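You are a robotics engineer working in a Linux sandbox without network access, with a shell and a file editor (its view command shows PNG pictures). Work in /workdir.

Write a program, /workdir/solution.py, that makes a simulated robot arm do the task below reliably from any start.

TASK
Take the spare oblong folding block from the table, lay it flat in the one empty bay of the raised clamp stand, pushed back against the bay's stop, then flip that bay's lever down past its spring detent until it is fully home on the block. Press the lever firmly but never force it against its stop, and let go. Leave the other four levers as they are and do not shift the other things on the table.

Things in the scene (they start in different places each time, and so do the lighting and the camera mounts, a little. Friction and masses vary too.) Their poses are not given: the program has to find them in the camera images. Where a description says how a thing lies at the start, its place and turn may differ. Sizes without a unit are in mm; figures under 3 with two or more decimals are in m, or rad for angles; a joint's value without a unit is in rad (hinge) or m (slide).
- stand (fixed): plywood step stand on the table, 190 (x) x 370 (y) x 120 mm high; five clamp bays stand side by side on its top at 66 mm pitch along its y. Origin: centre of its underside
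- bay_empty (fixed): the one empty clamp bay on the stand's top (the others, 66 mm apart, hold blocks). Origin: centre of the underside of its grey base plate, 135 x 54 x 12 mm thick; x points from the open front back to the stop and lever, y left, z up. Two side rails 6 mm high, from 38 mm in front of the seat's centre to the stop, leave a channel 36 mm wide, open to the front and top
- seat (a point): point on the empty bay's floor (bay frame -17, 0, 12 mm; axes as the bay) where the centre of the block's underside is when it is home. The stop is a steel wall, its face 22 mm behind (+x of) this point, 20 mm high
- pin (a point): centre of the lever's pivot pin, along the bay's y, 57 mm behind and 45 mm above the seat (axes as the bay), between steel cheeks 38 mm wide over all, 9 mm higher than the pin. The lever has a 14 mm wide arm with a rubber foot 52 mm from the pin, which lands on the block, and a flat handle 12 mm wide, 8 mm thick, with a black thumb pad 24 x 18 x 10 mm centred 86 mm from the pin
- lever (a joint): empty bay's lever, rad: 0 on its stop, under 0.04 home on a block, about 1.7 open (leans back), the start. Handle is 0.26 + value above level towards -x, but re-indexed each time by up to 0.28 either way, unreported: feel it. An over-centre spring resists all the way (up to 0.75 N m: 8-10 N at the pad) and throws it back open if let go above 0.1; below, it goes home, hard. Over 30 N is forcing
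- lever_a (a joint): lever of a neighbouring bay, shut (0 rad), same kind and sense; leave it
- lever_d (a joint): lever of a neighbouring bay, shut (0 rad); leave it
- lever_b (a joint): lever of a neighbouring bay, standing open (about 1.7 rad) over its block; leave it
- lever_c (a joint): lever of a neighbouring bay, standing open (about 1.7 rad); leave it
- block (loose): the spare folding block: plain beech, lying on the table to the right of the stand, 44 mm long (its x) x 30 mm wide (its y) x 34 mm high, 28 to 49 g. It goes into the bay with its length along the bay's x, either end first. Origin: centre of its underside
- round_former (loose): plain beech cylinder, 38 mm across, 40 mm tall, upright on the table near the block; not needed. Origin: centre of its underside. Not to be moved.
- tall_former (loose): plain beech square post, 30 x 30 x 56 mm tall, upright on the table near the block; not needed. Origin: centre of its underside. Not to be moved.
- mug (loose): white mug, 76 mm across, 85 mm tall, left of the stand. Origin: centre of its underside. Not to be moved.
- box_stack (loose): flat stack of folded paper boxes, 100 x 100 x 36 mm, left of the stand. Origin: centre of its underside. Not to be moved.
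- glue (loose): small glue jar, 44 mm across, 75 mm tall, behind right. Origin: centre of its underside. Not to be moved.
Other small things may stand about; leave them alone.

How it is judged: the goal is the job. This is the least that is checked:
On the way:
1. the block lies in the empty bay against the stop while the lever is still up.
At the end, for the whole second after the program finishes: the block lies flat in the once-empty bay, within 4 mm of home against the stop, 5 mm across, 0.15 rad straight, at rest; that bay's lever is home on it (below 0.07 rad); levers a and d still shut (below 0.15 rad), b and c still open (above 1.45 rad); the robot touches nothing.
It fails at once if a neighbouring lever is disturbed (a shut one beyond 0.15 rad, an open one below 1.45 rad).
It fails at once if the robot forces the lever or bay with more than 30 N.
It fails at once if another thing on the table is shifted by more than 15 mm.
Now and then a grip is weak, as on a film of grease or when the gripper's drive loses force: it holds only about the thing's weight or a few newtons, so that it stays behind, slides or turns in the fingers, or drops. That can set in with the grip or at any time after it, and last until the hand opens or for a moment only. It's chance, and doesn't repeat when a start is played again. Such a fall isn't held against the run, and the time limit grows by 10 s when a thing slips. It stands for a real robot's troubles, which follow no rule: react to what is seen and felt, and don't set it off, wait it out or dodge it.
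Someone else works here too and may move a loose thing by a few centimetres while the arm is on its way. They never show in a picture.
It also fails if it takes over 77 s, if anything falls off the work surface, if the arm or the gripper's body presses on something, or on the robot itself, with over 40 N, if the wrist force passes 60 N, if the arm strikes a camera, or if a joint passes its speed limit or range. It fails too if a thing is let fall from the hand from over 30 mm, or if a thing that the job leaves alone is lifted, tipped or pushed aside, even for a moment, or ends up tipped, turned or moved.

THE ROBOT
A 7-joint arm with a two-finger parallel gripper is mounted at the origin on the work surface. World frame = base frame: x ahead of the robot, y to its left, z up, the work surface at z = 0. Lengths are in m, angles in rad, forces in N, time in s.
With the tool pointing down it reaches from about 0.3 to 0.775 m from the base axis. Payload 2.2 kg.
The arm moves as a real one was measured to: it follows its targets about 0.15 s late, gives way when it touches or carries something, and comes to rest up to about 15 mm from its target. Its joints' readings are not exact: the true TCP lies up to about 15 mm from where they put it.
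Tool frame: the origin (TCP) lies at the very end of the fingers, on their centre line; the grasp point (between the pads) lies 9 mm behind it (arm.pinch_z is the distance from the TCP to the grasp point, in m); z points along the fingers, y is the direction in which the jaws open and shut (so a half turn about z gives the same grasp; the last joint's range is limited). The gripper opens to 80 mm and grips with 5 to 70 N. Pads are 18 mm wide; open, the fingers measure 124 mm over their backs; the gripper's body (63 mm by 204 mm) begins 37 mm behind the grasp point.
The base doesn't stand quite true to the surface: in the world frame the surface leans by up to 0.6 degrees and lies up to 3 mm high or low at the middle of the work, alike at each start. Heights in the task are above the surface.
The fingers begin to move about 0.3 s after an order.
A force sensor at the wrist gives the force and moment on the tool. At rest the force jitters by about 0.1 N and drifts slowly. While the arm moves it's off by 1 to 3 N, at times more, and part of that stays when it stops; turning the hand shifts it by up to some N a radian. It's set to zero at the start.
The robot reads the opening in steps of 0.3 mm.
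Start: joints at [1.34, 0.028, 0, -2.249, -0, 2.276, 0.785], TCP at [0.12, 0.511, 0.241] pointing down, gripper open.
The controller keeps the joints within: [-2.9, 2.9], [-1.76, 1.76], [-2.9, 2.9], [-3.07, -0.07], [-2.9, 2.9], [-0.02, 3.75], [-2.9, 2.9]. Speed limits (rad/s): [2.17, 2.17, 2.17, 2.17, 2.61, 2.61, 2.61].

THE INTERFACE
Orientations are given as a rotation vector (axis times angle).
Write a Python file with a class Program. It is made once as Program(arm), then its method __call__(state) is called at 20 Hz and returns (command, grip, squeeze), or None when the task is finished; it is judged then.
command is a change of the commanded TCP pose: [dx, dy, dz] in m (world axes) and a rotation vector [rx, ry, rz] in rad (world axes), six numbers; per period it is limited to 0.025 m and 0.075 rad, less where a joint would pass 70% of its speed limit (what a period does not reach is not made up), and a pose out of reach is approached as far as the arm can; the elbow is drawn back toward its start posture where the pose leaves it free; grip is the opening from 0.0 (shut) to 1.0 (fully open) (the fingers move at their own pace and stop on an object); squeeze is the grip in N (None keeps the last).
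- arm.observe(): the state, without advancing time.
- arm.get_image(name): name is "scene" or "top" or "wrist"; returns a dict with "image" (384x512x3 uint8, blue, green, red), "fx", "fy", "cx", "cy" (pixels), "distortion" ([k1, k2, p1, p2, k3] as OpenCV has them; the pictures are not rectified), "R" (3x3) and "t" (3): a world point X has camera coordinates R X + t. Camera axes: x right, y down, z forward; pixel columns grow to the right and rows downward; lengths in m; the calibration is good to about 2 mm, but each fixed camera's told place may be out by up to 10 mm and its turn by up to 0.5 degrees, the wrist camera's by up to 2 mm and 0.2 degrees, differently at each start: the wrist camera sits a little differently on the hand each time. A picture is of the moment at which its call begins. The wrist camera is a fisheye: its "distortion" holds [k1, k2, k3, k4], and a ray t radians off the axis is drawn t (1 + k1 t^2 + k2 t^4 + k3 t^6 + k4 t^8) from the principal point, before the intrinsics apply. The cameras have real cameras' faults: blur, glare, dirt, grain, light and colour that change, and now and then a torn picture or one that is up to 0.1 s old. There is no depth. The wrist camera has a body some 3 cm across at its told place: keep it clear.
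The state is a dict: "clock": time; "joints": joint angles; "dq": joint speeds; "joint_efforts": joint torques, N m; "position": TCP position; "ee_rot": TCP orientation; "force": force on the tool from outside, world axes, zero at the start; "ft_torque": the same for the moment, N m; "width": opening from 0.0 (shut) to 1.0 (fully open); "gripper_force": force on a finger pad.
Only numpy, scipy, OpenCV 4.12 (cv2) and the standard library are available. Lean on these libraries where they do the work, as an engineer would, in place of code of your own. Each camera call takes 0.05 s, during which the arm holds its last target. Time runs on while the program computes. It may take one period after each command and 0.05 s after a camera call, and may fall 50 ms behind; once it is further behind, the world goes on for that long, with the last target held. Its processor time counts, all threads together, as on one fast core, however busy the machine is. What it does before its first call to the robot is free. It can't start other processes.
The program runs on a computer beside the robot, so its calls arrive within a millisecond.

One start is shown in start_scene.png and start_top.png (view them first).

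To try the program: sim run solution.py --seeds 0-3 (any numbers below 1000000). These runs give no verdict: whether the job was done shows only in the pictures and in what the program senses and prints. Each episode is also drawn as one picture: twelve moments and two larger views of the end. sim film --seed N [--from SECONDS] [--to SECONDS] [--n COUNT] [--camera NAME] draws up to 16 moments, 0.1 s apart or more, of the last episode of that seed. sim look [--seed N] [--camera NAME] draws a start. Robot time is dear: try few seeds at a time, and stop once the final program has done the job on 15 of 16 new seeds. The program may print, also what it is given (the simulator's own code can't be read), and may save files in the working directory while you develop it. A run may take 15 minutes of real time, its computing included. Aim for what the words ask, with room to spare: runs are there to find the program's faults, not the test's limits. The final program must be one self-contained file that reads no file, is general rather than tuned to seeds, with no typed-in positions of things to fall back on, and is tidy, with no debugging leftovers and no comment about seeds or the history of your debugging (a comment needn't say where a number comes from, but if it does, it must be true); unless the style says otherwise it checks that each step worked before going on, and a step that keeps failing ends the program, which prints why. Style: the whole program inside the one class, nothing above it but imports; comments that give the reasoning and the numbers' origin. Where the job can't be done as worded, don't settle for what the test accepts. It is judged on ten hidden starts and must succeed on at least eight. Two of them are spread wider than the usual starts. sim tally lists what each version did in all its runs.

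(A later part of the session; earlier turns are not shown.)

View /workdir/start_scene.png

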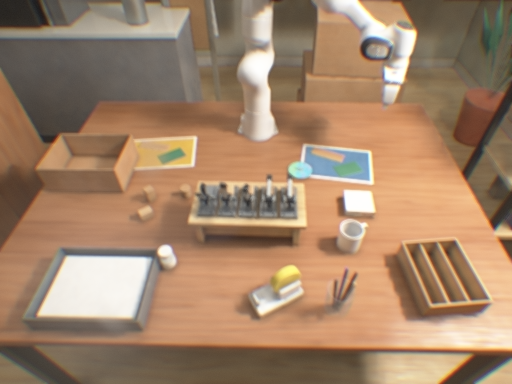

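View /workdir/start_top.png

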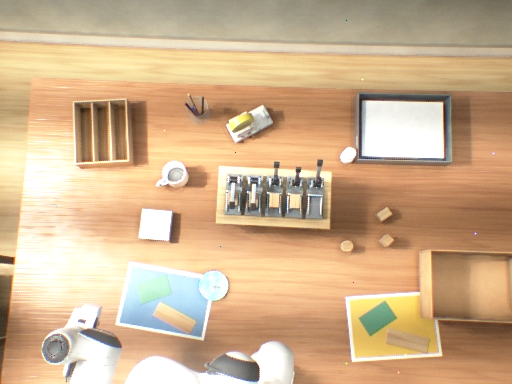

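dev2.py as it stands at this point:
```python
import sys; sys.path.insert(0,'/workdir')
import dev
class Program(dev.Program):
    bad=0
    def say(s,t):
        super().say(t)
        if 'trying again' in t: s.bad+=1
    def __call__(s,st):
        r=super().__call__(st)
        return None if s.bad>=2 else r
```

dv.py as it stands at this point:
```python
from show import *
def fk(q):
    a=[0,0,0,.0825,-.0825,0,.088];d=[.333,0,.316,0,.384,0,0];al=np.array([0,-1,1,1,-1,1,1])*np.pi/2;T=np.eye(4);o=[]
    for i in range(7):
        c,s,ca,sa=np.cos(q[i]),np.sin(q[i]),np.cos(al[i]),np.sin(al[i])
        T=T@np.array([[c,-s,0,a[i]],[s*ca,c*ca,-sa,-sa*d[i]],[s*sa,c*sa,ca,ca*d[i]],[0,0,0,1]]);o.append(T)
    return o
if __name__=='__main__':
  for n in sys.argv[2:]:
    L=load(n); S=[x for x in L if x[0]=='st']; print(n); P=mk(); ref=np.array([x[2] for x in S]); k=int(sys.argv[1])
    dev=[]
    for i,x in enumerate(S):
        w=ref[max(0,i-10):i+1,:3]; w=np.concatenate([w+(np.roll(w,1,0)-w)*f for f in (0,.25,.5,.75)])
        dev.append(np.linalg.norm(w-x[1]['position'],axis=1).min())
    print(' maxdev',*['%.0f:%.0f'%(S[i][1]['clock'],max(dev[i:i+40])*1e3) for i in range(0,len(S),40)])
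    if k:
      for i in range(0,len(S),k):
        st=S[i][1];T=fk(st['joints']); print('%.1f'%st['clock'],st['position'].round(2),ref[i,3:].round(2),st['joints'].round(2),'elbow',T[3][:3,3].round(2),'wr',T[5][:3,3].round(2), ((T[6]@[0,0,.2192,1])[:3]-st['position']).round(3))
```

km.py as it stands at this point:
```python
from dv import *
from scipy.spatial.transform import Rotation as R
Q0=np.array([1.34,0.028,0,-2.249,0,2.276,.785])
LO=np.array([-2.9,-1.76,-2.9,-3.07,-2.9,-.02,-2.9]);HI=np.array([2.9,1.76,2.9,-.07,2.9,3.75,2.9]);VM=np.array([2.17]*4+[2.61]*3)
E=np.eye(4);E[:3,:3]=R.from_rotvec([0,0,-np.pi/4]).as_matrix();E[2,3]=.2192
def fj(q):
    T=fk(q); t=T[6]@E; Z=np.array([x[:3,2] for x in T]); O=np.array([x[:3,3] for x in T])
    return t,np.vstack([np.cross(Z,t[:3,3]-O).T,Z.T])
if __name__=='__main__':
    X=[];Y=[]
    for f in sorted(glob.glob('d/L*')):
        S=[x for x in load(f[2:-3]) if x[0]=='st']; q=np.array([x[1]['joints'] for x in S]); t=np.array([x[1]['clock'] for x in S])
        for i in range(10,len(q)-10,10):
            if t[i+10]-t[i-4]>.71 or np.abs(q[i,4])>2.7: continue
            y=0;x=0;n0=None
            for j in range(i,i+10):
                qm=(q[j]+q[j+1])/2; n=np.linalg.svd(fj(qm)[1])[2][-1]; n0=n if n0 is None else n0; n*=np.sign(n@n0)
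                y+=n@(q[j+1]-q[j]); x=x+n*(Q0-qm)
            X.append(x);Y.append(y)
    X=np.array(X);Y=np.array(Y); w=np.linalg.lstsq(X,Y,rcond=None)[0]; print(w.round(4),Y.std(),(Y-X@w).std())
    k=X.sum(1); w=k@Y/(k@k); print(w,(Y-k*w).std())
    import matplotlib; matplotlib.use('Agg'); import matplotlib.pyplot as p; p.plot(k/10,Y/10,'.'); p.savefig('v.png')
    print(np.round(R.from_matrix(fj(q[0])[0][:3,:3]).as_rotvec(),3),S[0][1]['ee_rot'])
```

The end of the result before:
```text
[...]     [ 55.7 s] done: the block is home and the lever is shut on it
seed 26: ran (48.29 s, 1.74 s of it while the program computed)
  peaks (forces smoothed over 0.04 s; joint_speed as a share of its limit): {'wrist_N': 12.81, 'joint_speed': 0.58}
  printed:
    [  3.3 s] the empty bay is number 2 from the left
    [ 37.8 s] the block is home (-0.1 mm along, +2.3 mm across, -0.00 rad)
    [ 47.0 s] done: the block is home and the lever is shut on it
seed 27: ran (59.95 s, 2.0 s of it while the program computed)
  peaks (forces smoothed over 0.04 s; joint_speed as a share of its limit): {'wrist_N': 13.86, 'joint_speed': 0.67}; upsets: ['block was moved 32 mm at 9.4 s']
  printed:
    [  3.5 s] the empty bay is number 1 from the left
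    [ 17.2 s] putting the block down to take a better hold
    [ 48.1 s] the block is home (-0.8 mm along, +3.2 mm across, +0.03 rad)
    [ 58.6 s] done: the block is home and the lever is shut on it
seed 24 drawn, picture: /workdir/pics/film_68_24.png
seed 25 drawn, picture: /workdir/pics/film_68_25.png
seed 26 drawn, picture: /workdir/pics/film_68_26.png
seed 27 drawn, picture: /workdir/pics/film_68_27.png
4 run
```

```bash
cd /workdir && cat > endp.py <<'EOF'
import cv2,numpy as np,sys,glob
o=[]
for s in sys.argv[1:]:
    f=max(glob.glob(f'pics/film_*_{s}.png'),key=lambda f:int(f.split('_')[1])); a=cv2.imread(f)
    k=lambda i:cv2.resize(i[60:190,60:260],(600,390),interpolation=cv2.INTER_CUBIC)
    r=np.hstack([cv2.resize(a[760:990,130:480],(594,390),interpolation=cv2.INTER_CUBIC),k(a[:225,:300]),k(a[450:675,900:])]); cv2.putText(r,s,(5,30),0,1,(0,255,255),2); o.append(r)
cv2.imwrite('v.png',np.vstack(o))
EOF
python endp.py 24 25 26 27; sim run solution.py --seeds 28-31
```

View /workdir/v.png

```text
seed 28: ran (73.02 s, 2.22 s of it while the program computed)
  peaks (forces smoothed over 0.04 s; joint_speed as a share of its limit): {'wrist_N': 12.99, 'joint_speed': 0.7}
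  printed:
    [  3.5 s] the empty bay is number 5 from the left
    [ 36.9 s] the arm does not reach its pose; trying again
    [ 50.4 s] the arm does not reach its pose; trying again
    [ 61.6 s] the block is home (-1.6 mm along, -0.6 mm across, -0.08 rad)
    [ 71.7 s] done: the block is home and the lever is shut on it
seed 29: ran (60.39 s, 2.49 s of it while the program computed)
  peaks (forces smoothed over 0.04 s; joint_speed as a share of its limit): {'wrist_N': 16.72, 'joint_speed': 0.7}
  printed:
    [  3.8 s] the empty bay is number 4 from the left
    [ 17.0 s] putting the block down to take a better hold
    [ 49.3 s] the block is home (-0.1 mm along, -1.7 mm across, +0.00 rad)
    [ 59.1 s] done: the block is home and the lever is shut on it
seed 30: ran (63.33 s, 2.33 s of it while the program computed)
  peaks (forces smoothed over 0.04 s; joint_speed as a share of its limit): {'wrist_N': 13.38, 'joint_speed': 0.71}
  printed:
    [  3.4 s] the empty bay is number 4 from the left
    [ 18.1 s] putting the block down to take a better hold
    [ 52.7 s] the block is home (+0.4 mm along, +0.8 mm across, -0.00 rad)
    [ 62.0 s] done: the block is home and the lever is shut on it
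seed 31: ran (62.1 s, 2.2 s of it while the program computed)
  peaks (forces smoothed over 0.04 s; joint_speed as a share of its limit): {'wrist_N': 12.72, 'joint_speed': 0.55}; upsets: ['block was moved 18 mm at 9.3 s']
  printed:
    [  3.4 s] the empty bay is number 1 from the left
    [ 17.1 s] putting the block down to take a better hold
    [ 50.6 s] the block is home (-0.2 mm along, +3.2 mm across, +0.01 rad)
    [ 60.8 s] done: the block is home and the lever is shut on it
seed 28 drawn, picture: /workdir/pics/film_72_28.png
seed 29 drawn, picture: /workdir/pics/film_72_29.png
seed 30 drawn, picture: /workdir/pics/film_72_30.png
seed 31 drawn, picture: /workdir/pics/film_72_31.png
4 run
```

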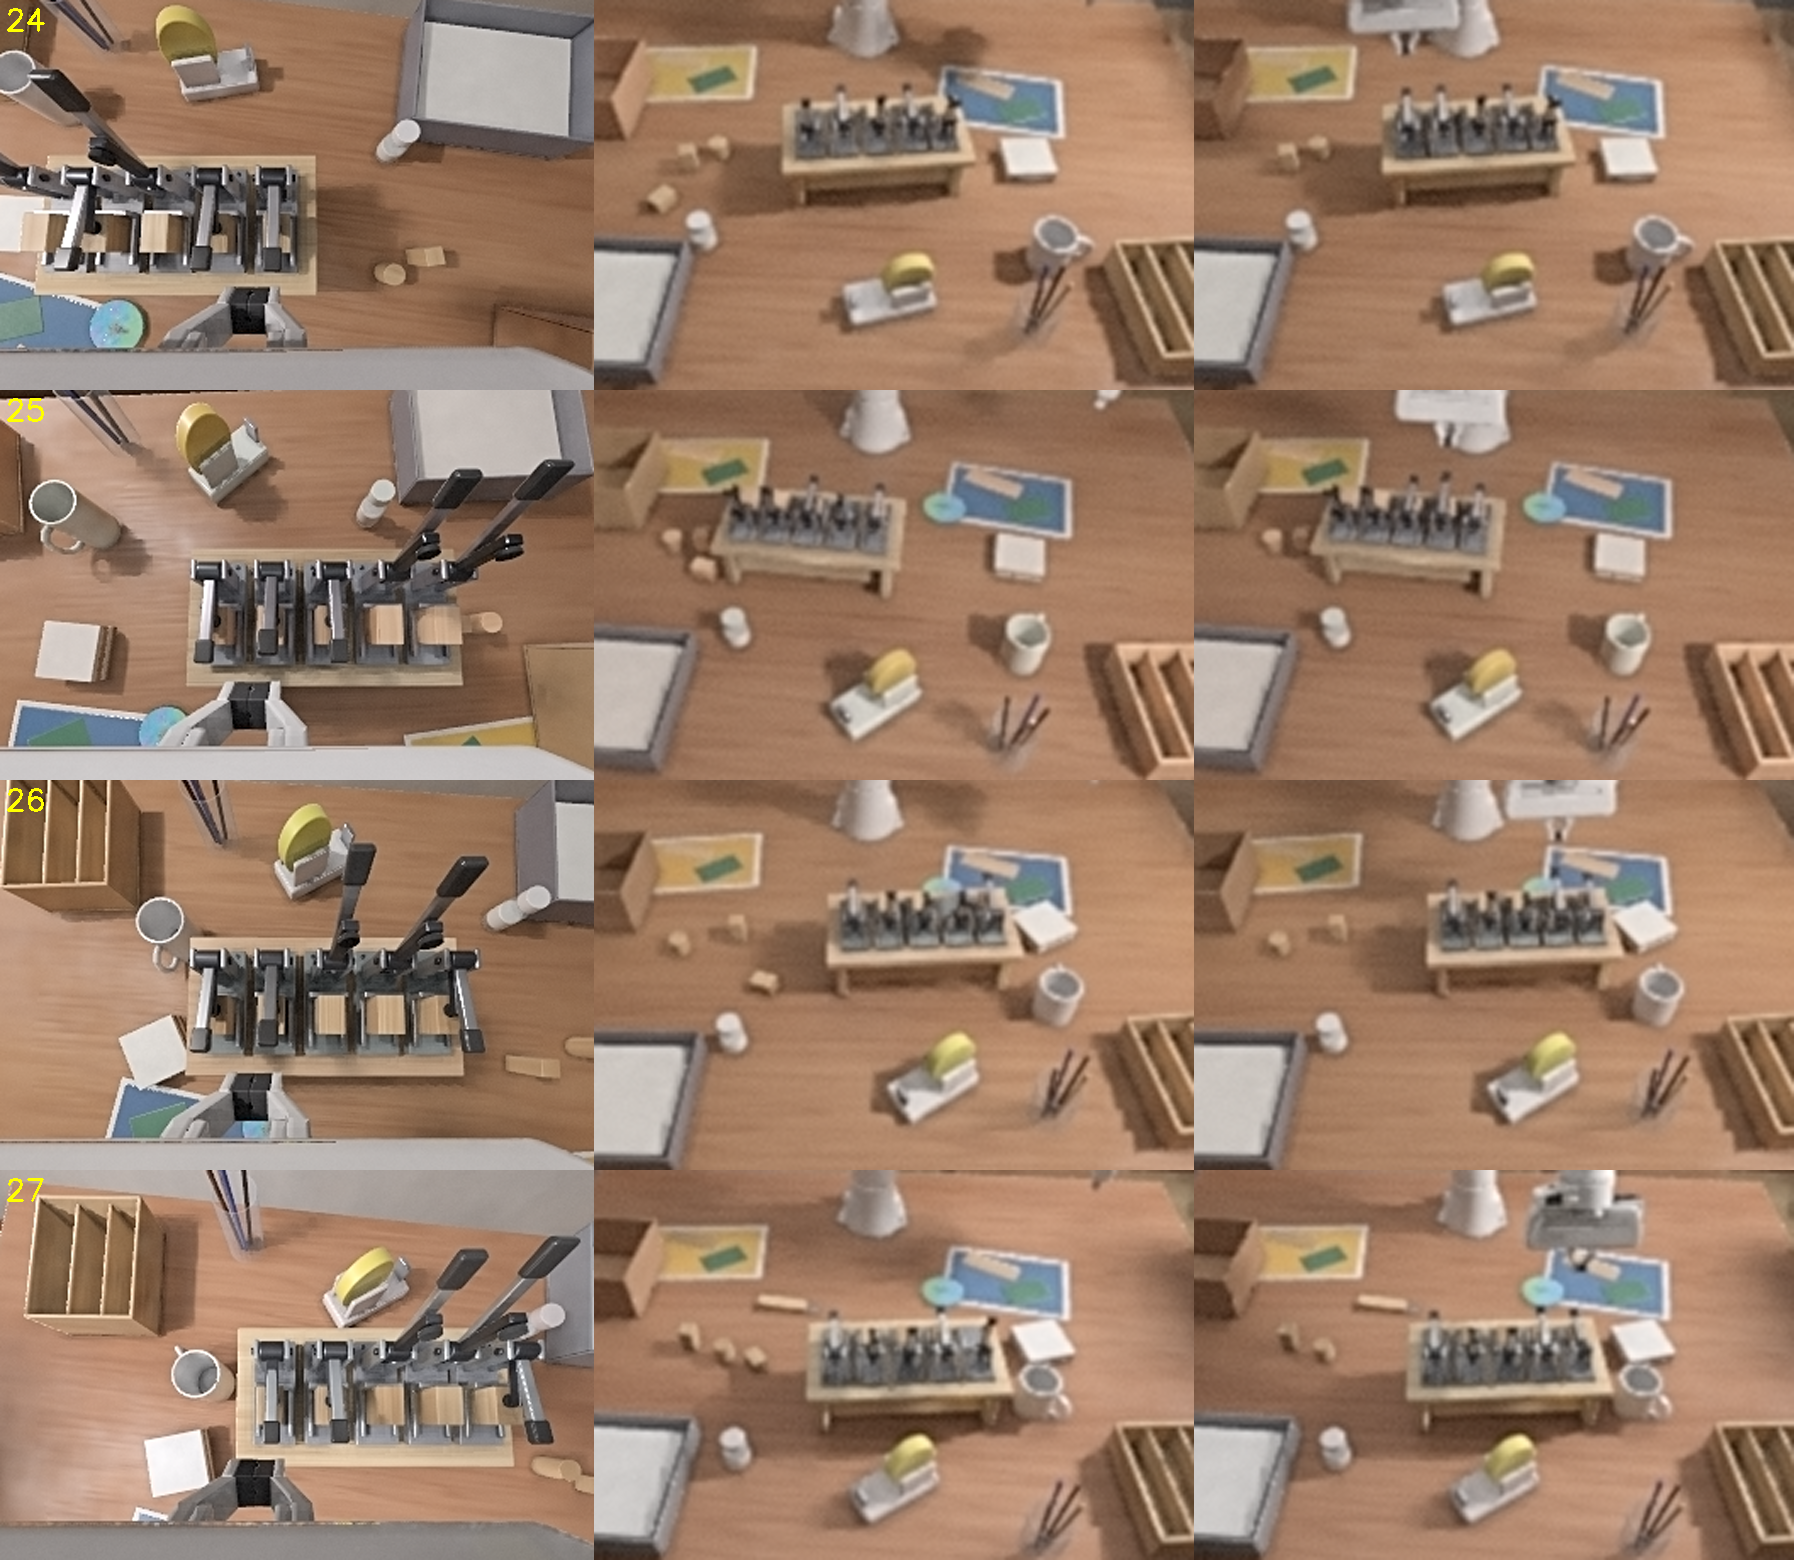

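```bash
cd /workdir && sim run dev2.py --seeds 28 | cut -c1-150; n=$(ls -t d | head -1 | sed 's/.pk//'); python dv.py 8 $n | awk '$1>15 && $1<42' | cut -c1-140
```

```text
seed 28: ran (52.74 s, 1.74 s of it while the program computed)
  peaks (forces smoothed over 0.04 s; joint_speed as a share of its limit): {'wrist_N': 13.14, 'joint_speed': 0.71}
  printed:
    log L560_68
    [  3.5 s] the empty bay is number 5 from the left
    [  7.9 s] plan (0.044, 0.03, 0.034) [ 0.331 -0.396  0.004] [-2.365  0.56   0.   ] gap 0.023
    [ 13.6 s] plan (0.044, 0.03, 0.034) [ 0.337 -0.397  0.004] [-2.336  0.56   0.   ] gap 0.022
    [ 15.5 s] plan (0.044, 0.03, 0.034) [ 0.337 -0.396  0.006] [-2.329  0.56   0.   ] gap 0.022
    [ 19.3 s] held [-5.157 -1.253 17.327] tilt 0.556 w 0.0296
    [ 26.7 s] held [-5.472 -1.665 16.826] tilt 0.557 w 0.0296
    [ 26.7 s] sight [-40.688   0.377  28.156]
    [ 28.8 s] feel True tcp [-41.35   -1.358  15.469]
    [ 29.0 s] held [-4.933 -1.353 16.299] tilt 0.556 w 0.0296
    [ 29.0 s] sight [-37.267  -1.106  -1.22 ]
    [ 37.2 s] feel True tcp [-32.368  -1.03   13.861]
    [ 41.4 s] in bay (0.044, 0.03, 0.034) [ 0.008 -1.59   0.   ] 0.002
    [ 41.4 s] the block is home (+0.0 mm along, -1.6 mm across, +0.00 rad)
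    [ 51.4 s] done: the block is home and the lever is shut on it
seed 28 drawn, picture: /workdir/pics/film_73_28.png
1 run
15.3 [ 0.34 -0.4   0.05] [-2.34  0.56  0.  ] [-0.02  0.58 -0.7  -2.27 -0.42  2.63  2.85] elbow [ 0.22 -0.06  0.56] wr [ 0.34 -0.28  0.26] [-
16.0 [ 0.34 -0.39  0.05] [-2.33  0.56  0.  ] [-0.03  0.58 -0.69 -2.27 -0.42  2.63  2.85] elbow [ 0.22 -0.06  0.56] wr [ 0.34 -0.28  0.26] [-
16.4 [ 0.34 -0.39  0.04] [-2.33  0.56  0.  ] [-0.04  0.61 -0.67 -2.27 -0.4   2.66  2.85] elbow [ 0.23 -0.06  0.55] wr [ 0.34 -0.28  0.25] [-
16.8 [ 0.34 -0.39  0.02] [-2.33  0.56  0.  ] [-0.05  0.66 -0.66 -2.26 -0.38  2.69  2.85] elbow [ 0.24 -0.06  0.54] wr [ 0.34 -0.28  0.23] [ 
17.2 [ 0.34 -0.39  0.02] [-2.33  0.56  0.  ] [-0.05  0.67 -0.66 -2.26 -0.37  2.7   2.85] elbow [ 0.24 -0.06  0.54] wr [ 0.34 -0.28  0.23] [-
17.6 [ 0.34 -0.39  0.02] [-2.33  0.56  0.  ] [-0.05  0.67 -0.66 -2.26 -0.37  2.7   2.85] elbow [ 0.24 -0.06  0.54] wr [ 0.34 -0.28  0.23] [ 
18.0 [ 0.34 -0.39  0.02] [-2.33  0.56  0.  ] [-0.05  0.67 -0.66 -2.26 -0.37  2.7   2.85] elbow [ 0.24 -0.06  0.54] wr [ 0.34 -0.28  0.23] [ 
18.4 [ 0.34 -0.4   0.03] [-2.33  0.56  0.  ] [-0.03  0.66 -0.68 -2.25 -0.37  2.7   2.85] elbow [ 0.24 -0.06  0.54] wr [ 0.34 -0.28  0.24] [-
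18.8 [ 0.34 -0.4   0.04] [-2.33  0.56  0.  ] [-0.01  0.62 -0.71 -2.27 -0.37  2.68  2.84] elbow [ 0.23 -0.06  0.55] wr [ 0.34 -0.28  0.25] [-
19.4 [ 0.34 -0.39  0.05] [-2.33  0.56  0.  ] [ 0.    0.6  -0.71 -2.29 -0.38  2.65  2.83] elbow [ 0.23 -0.05  0.56] wr [ 0.34 -0.28  0.26] [-
19.8 [ 0.34 -0.4   0.07] [-2.33  0.56  0.  ] [ 0.03  0.57 -0.74 -2.29 -0.4   2.62  2.82] elbow [ 0.22 -0.05  0.57] wr [ 0.34 -0.28  0.27] [ 
20.2 [ 0.34 -0.4   0.15] [-2.31  0.55  0.  ] [ 0.12  0.36 -0.85 -2.29 -0.48  2.43  2.8 ] elbow [ 0.17 -0.04  0.61] wr [ 0.35 -0.28  0.35] [ 
20.6 [ 0.34 -0.39  0.17] [-1.97  0.47  0.  ] [ 0.16  0.23 -0.88 -2.34 -0.59  2.41  2.75] elbow [ 0.13 -0.04  0.63] wr [ 0.33 -0.27  0.38] [-
21.0 [ 0.35 -0.36  0.19] [-1.55  0.36  0.  ] [ 0.12  0.02 -0.85 -2.47 -0.72  2.54  2.43] elbow [ 0.07 -0.05  0.65] wr [ 0.29 -0.26  0.4 ] [-
21.4 [ 0.35 -0.33  0.2 ] [-1.24  0.28  0.  ] [ 0.02 -0.1  -0.76 -2.55 -0.65  2.62  2.  ] elbow [ 0.03 -0.06  0.65] wr [ 0.27 -0.25  0.4 ] [-
21.8 [ 0.36 -0.31  0.21] [-0.93  0.2   0.  ] [-0.01 -0.15 -0.7  -2.57 -0.45  2.63  1.55] elbow [ 0.02 -0.05  0.65] wr [ 0.26 -0.23  0.41] [-
22.2 [ 0.37 -0.28  0.21] [-0.56  0.1   0.  ] [-0.01 -0.18 -0.65 -2.58 -0.28  2.6   1.13] elbow [ 0.01 -0.05  0.66] wr [ 0.27 -0.22  0.42] [-
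22.6 [ 0.39 -0.23  0.22] [-0.2   0.01  0.  ] [ 0.02 -0.21 -0.56 -2.57 -0.17  2.45  0.75] elbow [ 0.   -0.04  0.66] wr [ 0.29 -0.19  0.43] [-
23.0 [ 0.41 -0.17  0.22] [-0.16  0.02  0.  ] [ 0.03 -0.21 -0.42 -2.56 -0.14  2.38  0.64] elbow [ 0.01 -0.03  0.66] wr [ 0.32 -0.14  0.44] [-
23.4 [ 0.42 -0.06  0.22] [-0.16  0.12  0.  ] [ 0.07 -0.25 -0.23 -2.64 -0.1   2.43  0.81] elbow [ 0.   -0.02  0.66] wr [ 0.32 -0.05  0.43] [-
23.8 [ 0.43 -0.06  0.21] [-0.16  0.28  0.  ] [ 0.06 -0.24 -0.2  -2.7  -0.1   2.63  0.84] elbow [ 0.   -0.02  0.66] wr [ 0.31 -0.05  0.41] [-
24.2 [ 0.47 -0.06  0.2 ] [-0.16  0.48  0.  ] [ 0.02 -0.13 -0.17 -2.73 -0.1   2.97  0.85] elbow [ 0.04 -0.01  0.66] wr [ 0.31 -0.05  0.37] [-
24.6 [ 0.49 -0.07  0.18] [-0.16  0.56  0.  ] [-0.07  0.   -0.17 -2.71 -0.48  3.22  1.18] elbow [ 0.08 -0.02  0.65] wr [ 0.31 -0.07  0.34] [-
25.0 [ 0.5  -0.08  0.18] [-0.16  0.56  0.  ] [ 0.21  0.06 -0.56 -2.6  -1.14  3.28  1.78] elbow [ 0.1  -0.02  0.64] wr [ 0.33 -0.12  0.34] [-
25.4 [ 0.51 -0.07  0.17] [-0.16  0.56  0.  ] [ 0.41  0.14 -0.75 -2.56 -1.12  3.33  1.81] elbow [ 0.12 -0.01  0.64] wr [ 0.34 -0.12  0.34] [-
25.8 [ 0.51 -0.08  0.17] [-0.16  0.56  0.  ] [ 0.34  0.12 -0.68 -2.59 -1.    3.33  1.67] elbow [ 0.11 -0.01  0.64] wr [ 0.34 -0.12  0.33] [ 
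26.2 [ 0.5  -0.07  0.18] [-0.16  0.56  0.  ] [ 0.42  0.08 -0.74 -2.64 -0.89  3.33  1.55] elbow [ 0.1  -0.02  0.64] wr [ 0.32 -0.11  0.33] [-
27.2 [ 0.5  -0.07  0.18] [-0.16  0.56  0.  ] [ 0.48  0.08 -0.79 -2.66 -0.78  3.33  1.47] elbow [ 0.1  -0.01  0.64] wr [ 0.32 -0.1   0.33] [ 
27.6 [ 0.5  -0.07  0.16] [-0.16  0.56  0.  ] [ 0.46  0.13 -0.74 -2.66 -0.66  3.33  1.39] elbow [ 0.11 -0.    0.64] wr [ 0.32 -0.09  0.32] [ 
28.0 [ 0.5  -0.07  0.16] [-0.16  0.56  0.  ] [ 0.38  0.15 -0.65 -2.66 -0.58  3.38  1.31] elbow [ 0.12 -0.01  0.64] wr [ 0.32 -0.09  0.31] [ 
28.4 [ 0.5  -0.07  0.16] [-0.16  0.56  0.  ] [ 0.32  0.16 -0.57 -2.68 -0.48  3.4   1.23] elbow [ 0.13 -0.    0.63] wr [ 0.32 -0.08  0.3 ] [ 
28.8 [ 0.5  -0.07  0.15] [-0.16  0.56  0.  ] [ 0.27  0.17 -0.5  -2.69 -0.4   3.42  1.16] elbow [ 0.13 -0.    0.63] wr [ 0.31 -0.08  0.29] [ 
29.6 [ 0.51 -0.07  0.15] [-0.16  0.56  0.  ] [ 0.23  0.17 -0.44 -2.69 -0.34  3.42  1.11] elbow [ 0.13 -0.01  0.63] wr [ 0.32 -0.07  0.29] [ 
30.0 [ 0.51 -0.07  0.15] [-0.16  0.56  0.  ] [ 0.18  0.17 -0.39 -2.69 -0.29  3.42  1.06] elbow [ 0.13 -0.01  0.63] wr [ 0.32 -0.07  0.29] [ 
30.4 [ 0.51 -0.07  0.16] [-0.16  0.56  0.  ] [ 0.16  0.15 -0.36 -2.69 -0.22  3.42  1.  ] elbow [ 0.13 -0.01  0.63] wr [ 0.32 -0.06  0.3 ] [-
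30.8 [ 0.51 -0.08  0.2 ] [-0.16  0.56  0.04] [ 0.31  0.03 -0.38 -2.7   0.29  3.32  0.58] elbow [ 0.09 -0.    0.65] wr [ 0.32 -0.02  0.33] [ 
31.2 [ 0.5  -0.07  0.19] [-0.16  0.56  0.51] [ 0.27  0.02 -0.31 -2.7   0.42  3.29  0.37] elbow [ 0.09 -0.    0.65] wr [ 0.32 -0.01  0.33] [ 
31.6 [ 0.49 -0.07  0.19] [-0.16  0.56  1.07] [-0.15 -0.01  0.03 -2.74  0.08  3.29  0.16] elbow [ 0.08 -0.01  0.65] wr [ 0.31 -0.04  0.33] [-
32.0 [ 0.48 -0.07  0.2 ] [-0.16  0.56  1.45] [-0.27 -0.07  0.09 -2.79 -0.19  3.28 -0.17] elbow [ 0.06 -0.01  0.65] wr [ 0.29 -0.05  0.34] [-
32.4 [ 0.47 -0.06  0.2 ] [-0.16  0.56  1.57] [-0.35 -0.1   0.13 -2.81 -0.34  3.28 -0.41] elbow [ 0.05 -0.01  0.66] wr [ 0.28 -0.06  0.34] [-
32.8 [ 0.46 -0.06  0.19] [-0.16  0.56  1.57] [-0.53 -0.11  0.32 -2.82 -0.37  3.28 -0.48] elbow [ 0.05 -0.    0.66] wr [ 0.28 -0.06  0.34] [-
33.2 [ 0.46 -0.06  0.17] [-0.16  0.56  1.57] [-1.03 -0.05  0.91 -2.83  0.02  3.33 -0.79] elbow [0.07 0.01 0.65] wr [ 0.28 -0.03  0.32] [-0. 
33.6 [ 0.46 -0.06  0.16] [-0.16  0.56  1.57] [-0.99  0.06  0.97 -2.81  0.45  3.42 -1.16] elbow [ 0.09 -0.02  0.65] wr [ 0.28 -0.01  0.3 ] [-
34.0 [ 0.47 -0.06  0.14] [-0.16  0.56  1.57] [-0.84  0.16  0.81 -2.78  0.45  3.49 -1.16] elbow [ 0.11 -0.04  0.64] wr [ 0.29 -0.01  0.29] [-
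34.4 [ 0.47 -0.06  0.15] [-0.16  0.56  1.57] [-0.73  0.15  0.71 -2.78  0.44  3.49 -1.16] elbow [ 0.12 -0.03  0.64] wr [ 0.29 -0.    0.29] [-
34.8 [ 0.47 -0.06  0.15] [-0.16  0.56  1.57] [-0.69  0.11  0.65 -2.8   0.36  3.49 -1.08] elbow [ 0.11 -0.02  0.64] wr [ 0.28 -0.01  0.29] [-
35.2 [ 0.47 -0.06  0.15] [-0.16  0.56  1.57] [-0.64  0.09  0.59 -2.81  0.32  3.46 -1.03] elbow [ 0.11 -0.02  0.64] wr [ 0.28 -0.01  0.29] [-
35.6 [ 0.47 -0.06  0.15] [-0.16  0.56  1.57] [-0.56  0.09  0.5  -2.79  0.32  3.45 -1.03] elbow [ 0.11 -0.02  0.64] wr [ 0.29 -0.01  0.29] [-
36.0 [ 0.49 -0.07  0.15] [-0.16  0.56  1.57] [-0.43  0.12  0.38 -2.74  0.35  3.42 -1.04] elbow [ 0.12 -0.02  0.64] wr [ 0.31 -0.01  0.29] [-
36.4 [ 0.5  -0.07  0.15] [-0.16  0.56  1.57] [-0.34  0.16  0.29 -2.69  0.35  3.42 -1.05] elbow [ 0.13 -0.02  0.63] wr [ 0.32 -0.02  0.29] [-
36.8 [ 0.51 -0.07  0.15] [-0.16  0.56  1.57] [-0.3   0.17  0.24 -2.67  0.33  3.41 -1.05] elbow [ 0.13 -0.02  0.63] wr [ 0.33 -0.02  0.29] [-
37.2 [ 0.51 -0.07  0.15] [-0.16  0.56  1.57] [-0.27  0.17  0.2  -2.66  0.31  3.4  -1.05] elbow [ 0.13 -0.02  0.63] wr [ 0.33 -0.02  0.29] [-
37.6 [ 0.51 -0.07  0.15] [-0.16  0.56  1.57] [-0.33  0.15  0.24 -2.63  0.26  3.24 -0.99] elbow [ 0.13 -0.02  0.63] wr [ 0.34 -0.03  0.31] [-
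38.0 [ 0.5  -0.07  0.17] [-0.16  0.56  1.57] [-0.54  0.07  0.48 -2.65  0.49  3.16 -1.15] elbow [ 0.1  -0.02  0.64] wr [ 0.34 -0.02  0.33] [-
38.4 [ 0.49 -0.07  0.22] [-0.16  0.55  1.49] [-0.51 -0.12  0.45 -2.67  0.52  3.02 -1.17] elbow [0.05 0.01 0.66] wr [ 0.33 -0.02  0.38] [-0. 
38.8 [ 0.49 -0.07  0.24] [-0.16  0.51  1.19] [-0.48 -0.18  0.42 -2.69  0.52  3.   -0.99] elbow [0.03 0.02 0.66] wr [ 0.32 -0.02  0.39] [-0. 
39.2 [ 0.49 -0.07  0.25] [-0.16  0.46  0.84] [-0.48 -0.22  0.42 -2.69  0.51  2.97 -0.62] elbow [0.02 0.03 0.66] wr [ 0.32 -0.02  0.41] [-0. 
39.6 [ 0.49 -0.07  0.26] [-0.16  0.42  0.49] [-0.52 -0.24  0.45 -2.68  0.45  2.96 -0.22] elbow [0.01 0.03 0.66] wr [ 0.32 -0.02  0.41] [-0. 
40.0 [ 0.5  -0.07  0.26] [-0.16  0.37  0.12] [-0.59 -0.24  0.51 -2.64  0.36  2.89  0.23] elbow [0.02 0.04 0.66] wr [ 0.33 -0.02  0.42] [-0. 
40.4 [ 0.5  -0.07  0.27] [-0.16  0.35 -0.  ] [-0.66 -0.23  0.54 -2.56  0.24  2.71  0.63] elbow [0.02 0.04 0.66] wr [ 0.35 -0.03  0.44] [-0. 
40.8 [ 0.51 -0.07  0.26] [-0.16  0.35 -0.  ] [-0.64 -0.19  0.51 -2.53  0.18  2.7   0.69] elbow [0.03 0.03 0.66] wr [ 0.36 -0.04  0.44] [-0. 
41.2 [ 0.51 -0.07  0.27] [-0.16  0.35 -0.  ] [-0.56 -0.19  0.44 -2.53  0.16  2.7   0.69] elbow [0.03 0.02 0.66] wr [ 0.36 -0.04  0.44] [-0. 
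41.9 [ 0.51 -0.07  0.27] [-0.16  0.31 -0.  ] [-0.51 -0.19  0.38 -2.52  0.14  2.69  0.7 ] elbow [0.03 0.02 0.66] wr [ 0.36 -0.04  0.45] [-0.
```

View /workdir/pics/film_72_28.png

```bash
cd /workdir && cat > t14.py <<'EOF'
from km import *
# fit per-joint delay/lag is impossible without targets; look at model of lag from start-up move instead
L=load('L560_68'); S=[x for x in L if x[0]=='st']; B=[x[1] for x in L if x[0]=='bay'][-1]; P=mk()
for x in S[::3]:
    st=x[1]
    if 24<st['clock']<36: print('%.2f'%st['clock'],(P.local(B,x[2][:3])*1e3).round(),(P.local(B,st['position'])*1e3).round(),st['dq'].round(1))
EOF
python t14.py
```

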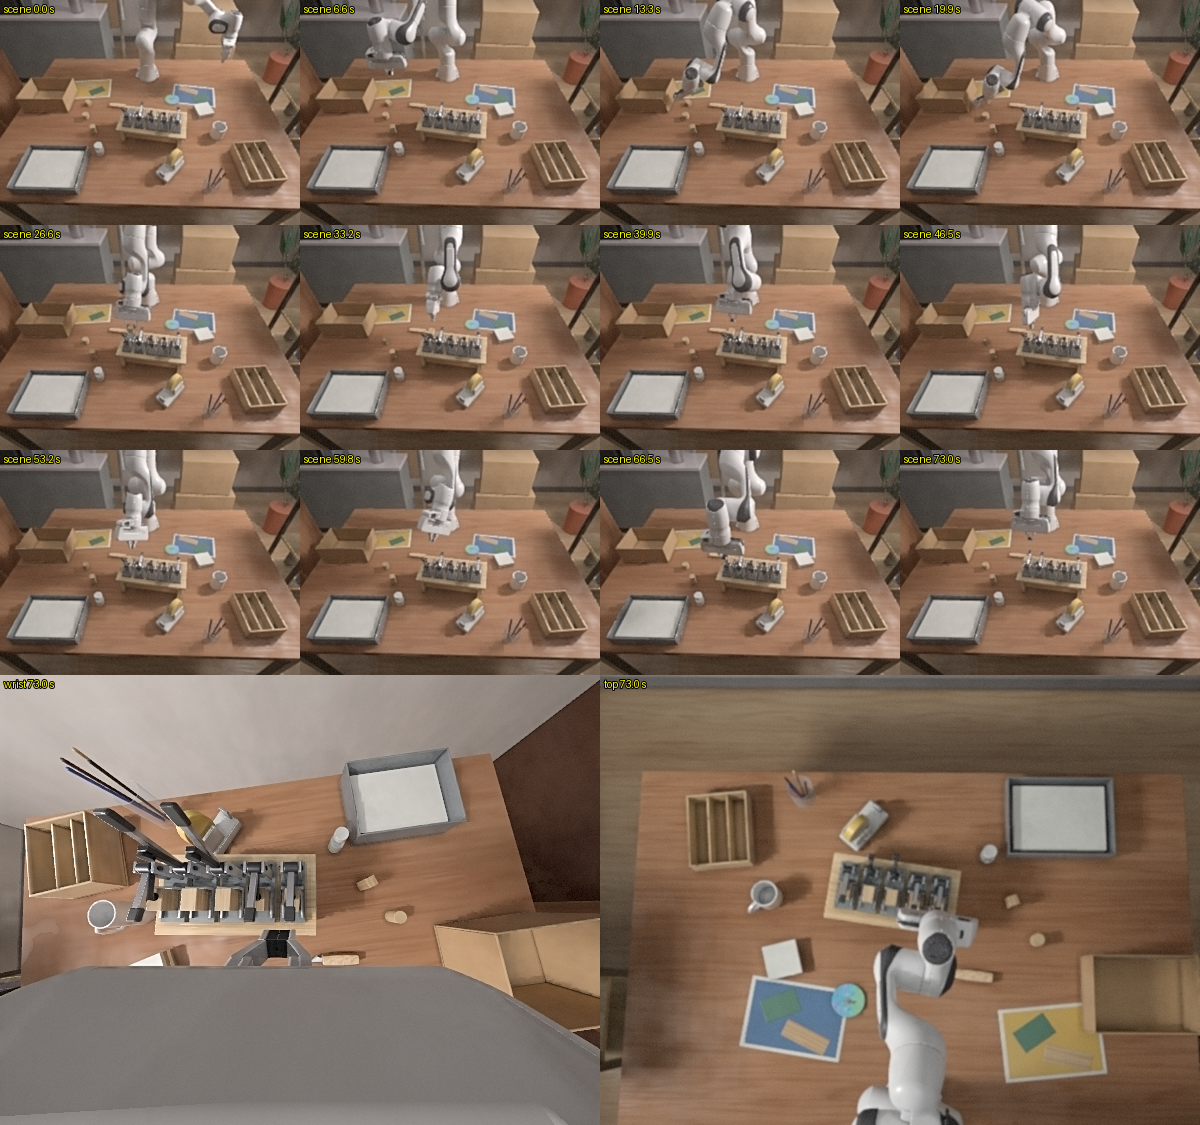

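```text
24.13 [-65.   2.  51.] [-92.   6.  65.] [-0.1  0.3  0.1 -0.1 -0.   0.9  0. ]
24.28 [-53.   1.  46.] [-77.   5.  59.] [-0.1  0.4  0.1 -0.  -0.   1.   0. ]
24.43 [-46.  -1.  43.] [-65.   3.  52.] [-0.4  0.4  0.2  0.  -1.1  0.7  0.9]
24.58 [-44.  -1.  43.] [-58.   4.  47.] [-0.1  0.2 -0.3  0.2 -1.8  0.2  1.5]
24.73 [-44.  -1.  43.] [-54.   2.  49.] [ 0.2  0.1 -0.6  0.2 -1.7  0.1  1.4]
24.88 [-44.  -1.  43.] [-52.  -2.  50.] [ 0.9  0.2 -1.2  0.3 -1.8  0.2  1.6]
25.03 [-44.  -1.  43.] [-49.  -3.  47.] [ 1.3  0.3 -1.4  0.3 -0.9  0.3  1.1]
25.18 [-44.  -1.  43.] [-44.  -2.  42.] [ 0.7  0.3 -0.6  0.1  0.   0.1  0. ]
25.33 [-44.  -1.  43.] [-40.   3.  38.] [ 0.1  0.1  0.   0.   0.3  0.  -0.1]
25.48 [-44.  -1.  43.] [-36.   1.  39.] [-0.1  0.   0.1 -0.   0.3 -0.  -0.3]
25.63 [-44.  -1.  43.] [-35.  -1.  39.] [-0.2 -0.   0.2 -0.1  0.3 -0.  -0.4]
25.78 [-44.  -1.  43.] [-38.  -2.  38.] [-0.2 -0.1  0.2 -0.1  0.3  0.  -0.4]
25.93 [-44.  -1.  43.] [-42.  -2.  41.] [-0.  -0.2  0.  -0.2  0.3  0.  -0.3]
26.08 [-44.  -1.  43.] [-44.  -2.  45.] [ 0.3 -0.1 -0.3 -0.1  0.3  0.  -0.3]
26.23 [-44.  -1.  43.] [-46.  -1.  47.] [ 0.5 -0.  -0.4 -0.1  0.2  0.  -0.2]
26.38 [-44.  -1.  43.] [-47.   2.  47.] [ 0.2 -0.  -0.1 -0.   0.3  0.  -0.2]
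27.07 [-44.  -1.  37.] [-46.   0.  46.] [ 0.  0.  0. -0.  0.  0. -0.]
27.23 [-44.  -0.  33.] [-47.  -1.  43.] [-0.   0.1  0.1 -0.   0.3 -0.  -0.2]
27.38 [-44.   0.  30.] [-47.   1.  36.] [-0.   0.1  0.1 -0.   0.3  0.  -0.2]
27.52 [-44.   0.  29.] [-47.   2.  30.] [-0.1  0.1  0.2 -0.   0.3  0.  -0.2]
27.68 [-44.   0.  27.] [-45.   1.  26.] [-0.2  0.1  0.2  0.   0.2  0.1 -0.2]
27.82 [-44.   0.  25.] [-43.  -1.  27.] [-0.2  0.   0.2 -0.   0.2  0.1 -0.2]
27.98 [-44.   0.  23.] [-42.  -1.  26.] [-0.2  0.   0.2 -0.   0.2  0.1 -0.2]
28.12 [-44.   0.  21.] [-42.  -0.  24.] [-0.1  0.   0.2 -0.   0.2  0.1 -0.2]
28.27 [-44.   0.  19.] [-43.   1.  22.] [-0.1  0.   0.2 -0.   0.2  0.  -0.2]
28.43 [-44.   0.  17.] [-44.   1.  20.] [-0.1  0.   0.2 -0.   0.2  0.  -0.2]
28.57 [-44.   0.  14.] [-44.   1.  18.] [-0.1  0.   0.2 -0.   0.2  0.  -0.2]
28.73 [-44.   0.  12.] [-43.   0.  16.] [-0.1  0.   0.2 -0.   0.2  0.1 -0.2]
29.27 [-43.   0.  16.] [-42.   0.  16.] [-0. -0. -0. -0.  0. -0.  0.]
29.42 [-43.   0.  16.] [-41.   0.  16.] [-0.1 -0.   0.1 -0.   0.1  0.  -0.1]
29.57 [-43.   0.  16.] [-41.   1.  16.] [-0.1 -0.   0.2 -0.   0.1  0.  -0.1]
29.72 [-43.   0.  16.] [-41.   1.  15.] [-0.1 -0.   0.1 -0.   0.1  0.  -0.1]
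29.87 [-43.   0.  16.] [-41.   1.  15.] [-0.1  0.   0.1 -0.   0.1 -0.  -0.1]
30.02 [-43.   0.  19.] [-41.   1.  15.] [-0.1 -0.   0.1 -0.   0.1  0.  -0.1]
30.17 [-43.   0.  30.] [-40.   0.  15.] [-0.  -0.   0.1 -0.   0.2  0.  -0.1]
30.32 [-43.   0.  46.] [-37.   0.  21.] [-0.  -0.2  0.  -0.   0.2  0.  -0.2]
30.47 [-43.   0.  57.] [-34.  -3.  36.] [ 0.2 -0.4 -0.  -0.   0.8 -0.3 -0.7]
30.62 [-43.   0.  61.] [-33.  -5.  54.] [ 0.6 -0.3 -0.2 -0.   1.7 -0.3 -1.4]
30.77 [-44.   1.  61.] [-37.  -3.  61.] [ 0.5 -0.1 -0.1  0.   1.8 -0.1 -1.5]
30.92 [-47.   1.  62.] [-44.  -3.  58.] [ 0.4  0.  -0.3 -0.   0.5 -0.1 -0.7]
31.07 [-51.   1.  62.] [-44.   1.  57.] [-0.8  0.   0.7  0.  -0.3 -0.   0. ]
31.22 [-57.   1.  63.] [-43.   3.  57.] [-1.5 -0.   1.3 -0.  -0.7 -0.  -0.2]
31.37 [-62.   2.  64.] [-44.   1.  56.] [-1.1 -0.1  0.8 -0.1 -0.9 -0.  -0.6]
31.52 [-67.   2.  65.] [-50.  -0.  58.] [-0.5 -0.2  0.4 -0.2 -0.8 -0.  -0.8]
31.67 [-71.   2.  65.] [-57.   2.  60.] [-0.3 -0.2  0.2 -0.1 -0.7 -0.  -0.8]
31.82 [-74.   3.  65.] [-63.   3.  62.] [-0.3 -0.1  0.1 -0.1 -0.7 -0.  -0.8]
31.97 [-77.   3.  66.] [-69.   4.  63.] [-0.2 -0.1  0.1 -0.1 -0.5 -0.  -0.8]
32.12 [-79.   3.  66.] [-73.   4.  63.] [-0.2 -0.1  0.1 -0.1 -0.4 -0.  -0.6]
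32.27 [-80.   3.  66.] [-76.   4.  64.] [-0.2 -0.1  0.1 -0.  -0.3 -0.  -0.5]
32.42 [-80.   3.  64.] [-79.   4.  65.] [-0.1 -0.   0.1 -0.  -0.2 -0.  -0.4]
32.57 [-80.   3.  56.] [-80.   4.  65.] [-0.3 -0.   0.3 -0.  -0.1 -0.  -0.2]
32.72 [-80.   3.  45.] [-83.   4.  62.] [-1.1 -0.   1.1 -0.  -0.   0.  -0. ]
32.87 [-80.   3.  35.] [-86.   3.  54.] [-1.4  0.1  1.5 -0.   0.5  0.  -0.4]
33.02 [-80.   3.  24.] [-87.   1.  46.] [-1.2  0.2  1.5 -0.   1.2  0.2 -1. ]
33.17 [-80.   3.  17.] [-87.   1.  37.] [-0.8  0.2  1.3  0.   1.7  0.2 -1.4]
33.32 [-80.   3.  15.] [-88.  -1.  32.] [ 0.1  0.3  0.2  0.1  1.6  0.2 -1.4]
33.47 [-80.   3.  15.] [-86.  -0.  28.] [ 0.5  0.3 -0.4  0.1  0.4  0.2 -0.4]
33.62 [-80.   3.  15.] [-83.   3.  23.] [ 0.4  0.3 -0.4  0.1  0.   0.2 -0. ]
33.77 [-80.   3.  15.] [-81.   4.  15.] [ 0.4  0.3 -0.4  0.1  0.   0.2 -0. ]
33.92 [-80.   3.  15.] [-79.   3.  10.] [ 0.3  0.1 -0.3  0.1 -0.   0.1 -0. ]
34.07 [-80.   3.  15.] [-77.   3.   8.] [ 0.3 -0.  -0.3  0.  -0.   0.  -0. ]
34.22 [-80.   3.  15.] [-76.   4.   8.] [ 0.3 -0.  -0.2 -0.  -0.  -0.  -0. ]
34.37 [-80.   3.  15.] [-74.   3.  11.] [ 0.2 -0.1 -0.2  0.  -0.1  0.   0.1]
34.52 [-80.   3.  15.] [-73.   3.  15.] [ 0.1 -0.1 -0.2 -0.1 -0.2  0.   0.2]
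34.67 [-80.   3.  15.] [-76.   2.  17.] [ 0.1 -0.1 -0.1 -0.1 -0.2  0.   0.2]
34.82 [-80.   3.  15.] [-79.   2.  17.] [ 0.1 -0.1 -0.1 -0.1 -0.2 -0.1  0.2]
34.97 [-80.   3.  15.] [-81.   2.  16.] [ 0.1 -0.  -0.1 -0.  -0.1 -0.1  0.1]
35.12 [-80.   3.  15.] [-82.   2.  15.] [ 0.1 -0.  -0.1  0.  -0.1 -0.   0. ]
35.27 [-74.   3.  15.] [-82.   2.  14.] [ 0.2 -0.  -0.2 -0.  -0.  -0.   0. ]
35.42 [-68.   3.  15.] [-80.   2.  15.] [ 0.2 -0.  -0.2  0.1  0.  -0.1 -0. ]
35.57 [-62.   3.  15.] [-74.   3.  18.] [ 0.3 -0.  -0.3  0.1  0.1 -0.1 -0. ]
35.72 [-56.   3.  15.] [-68.   3.  20.] [ 0.3  0.  -0.3  0.1  0.1 -0.1 -0. ]
35.87 [-50.   3.  15.] [-62.   4.  20.] [ 0.3  0.1 -0.3  0.1  0.1 -0.  -0.1]
```

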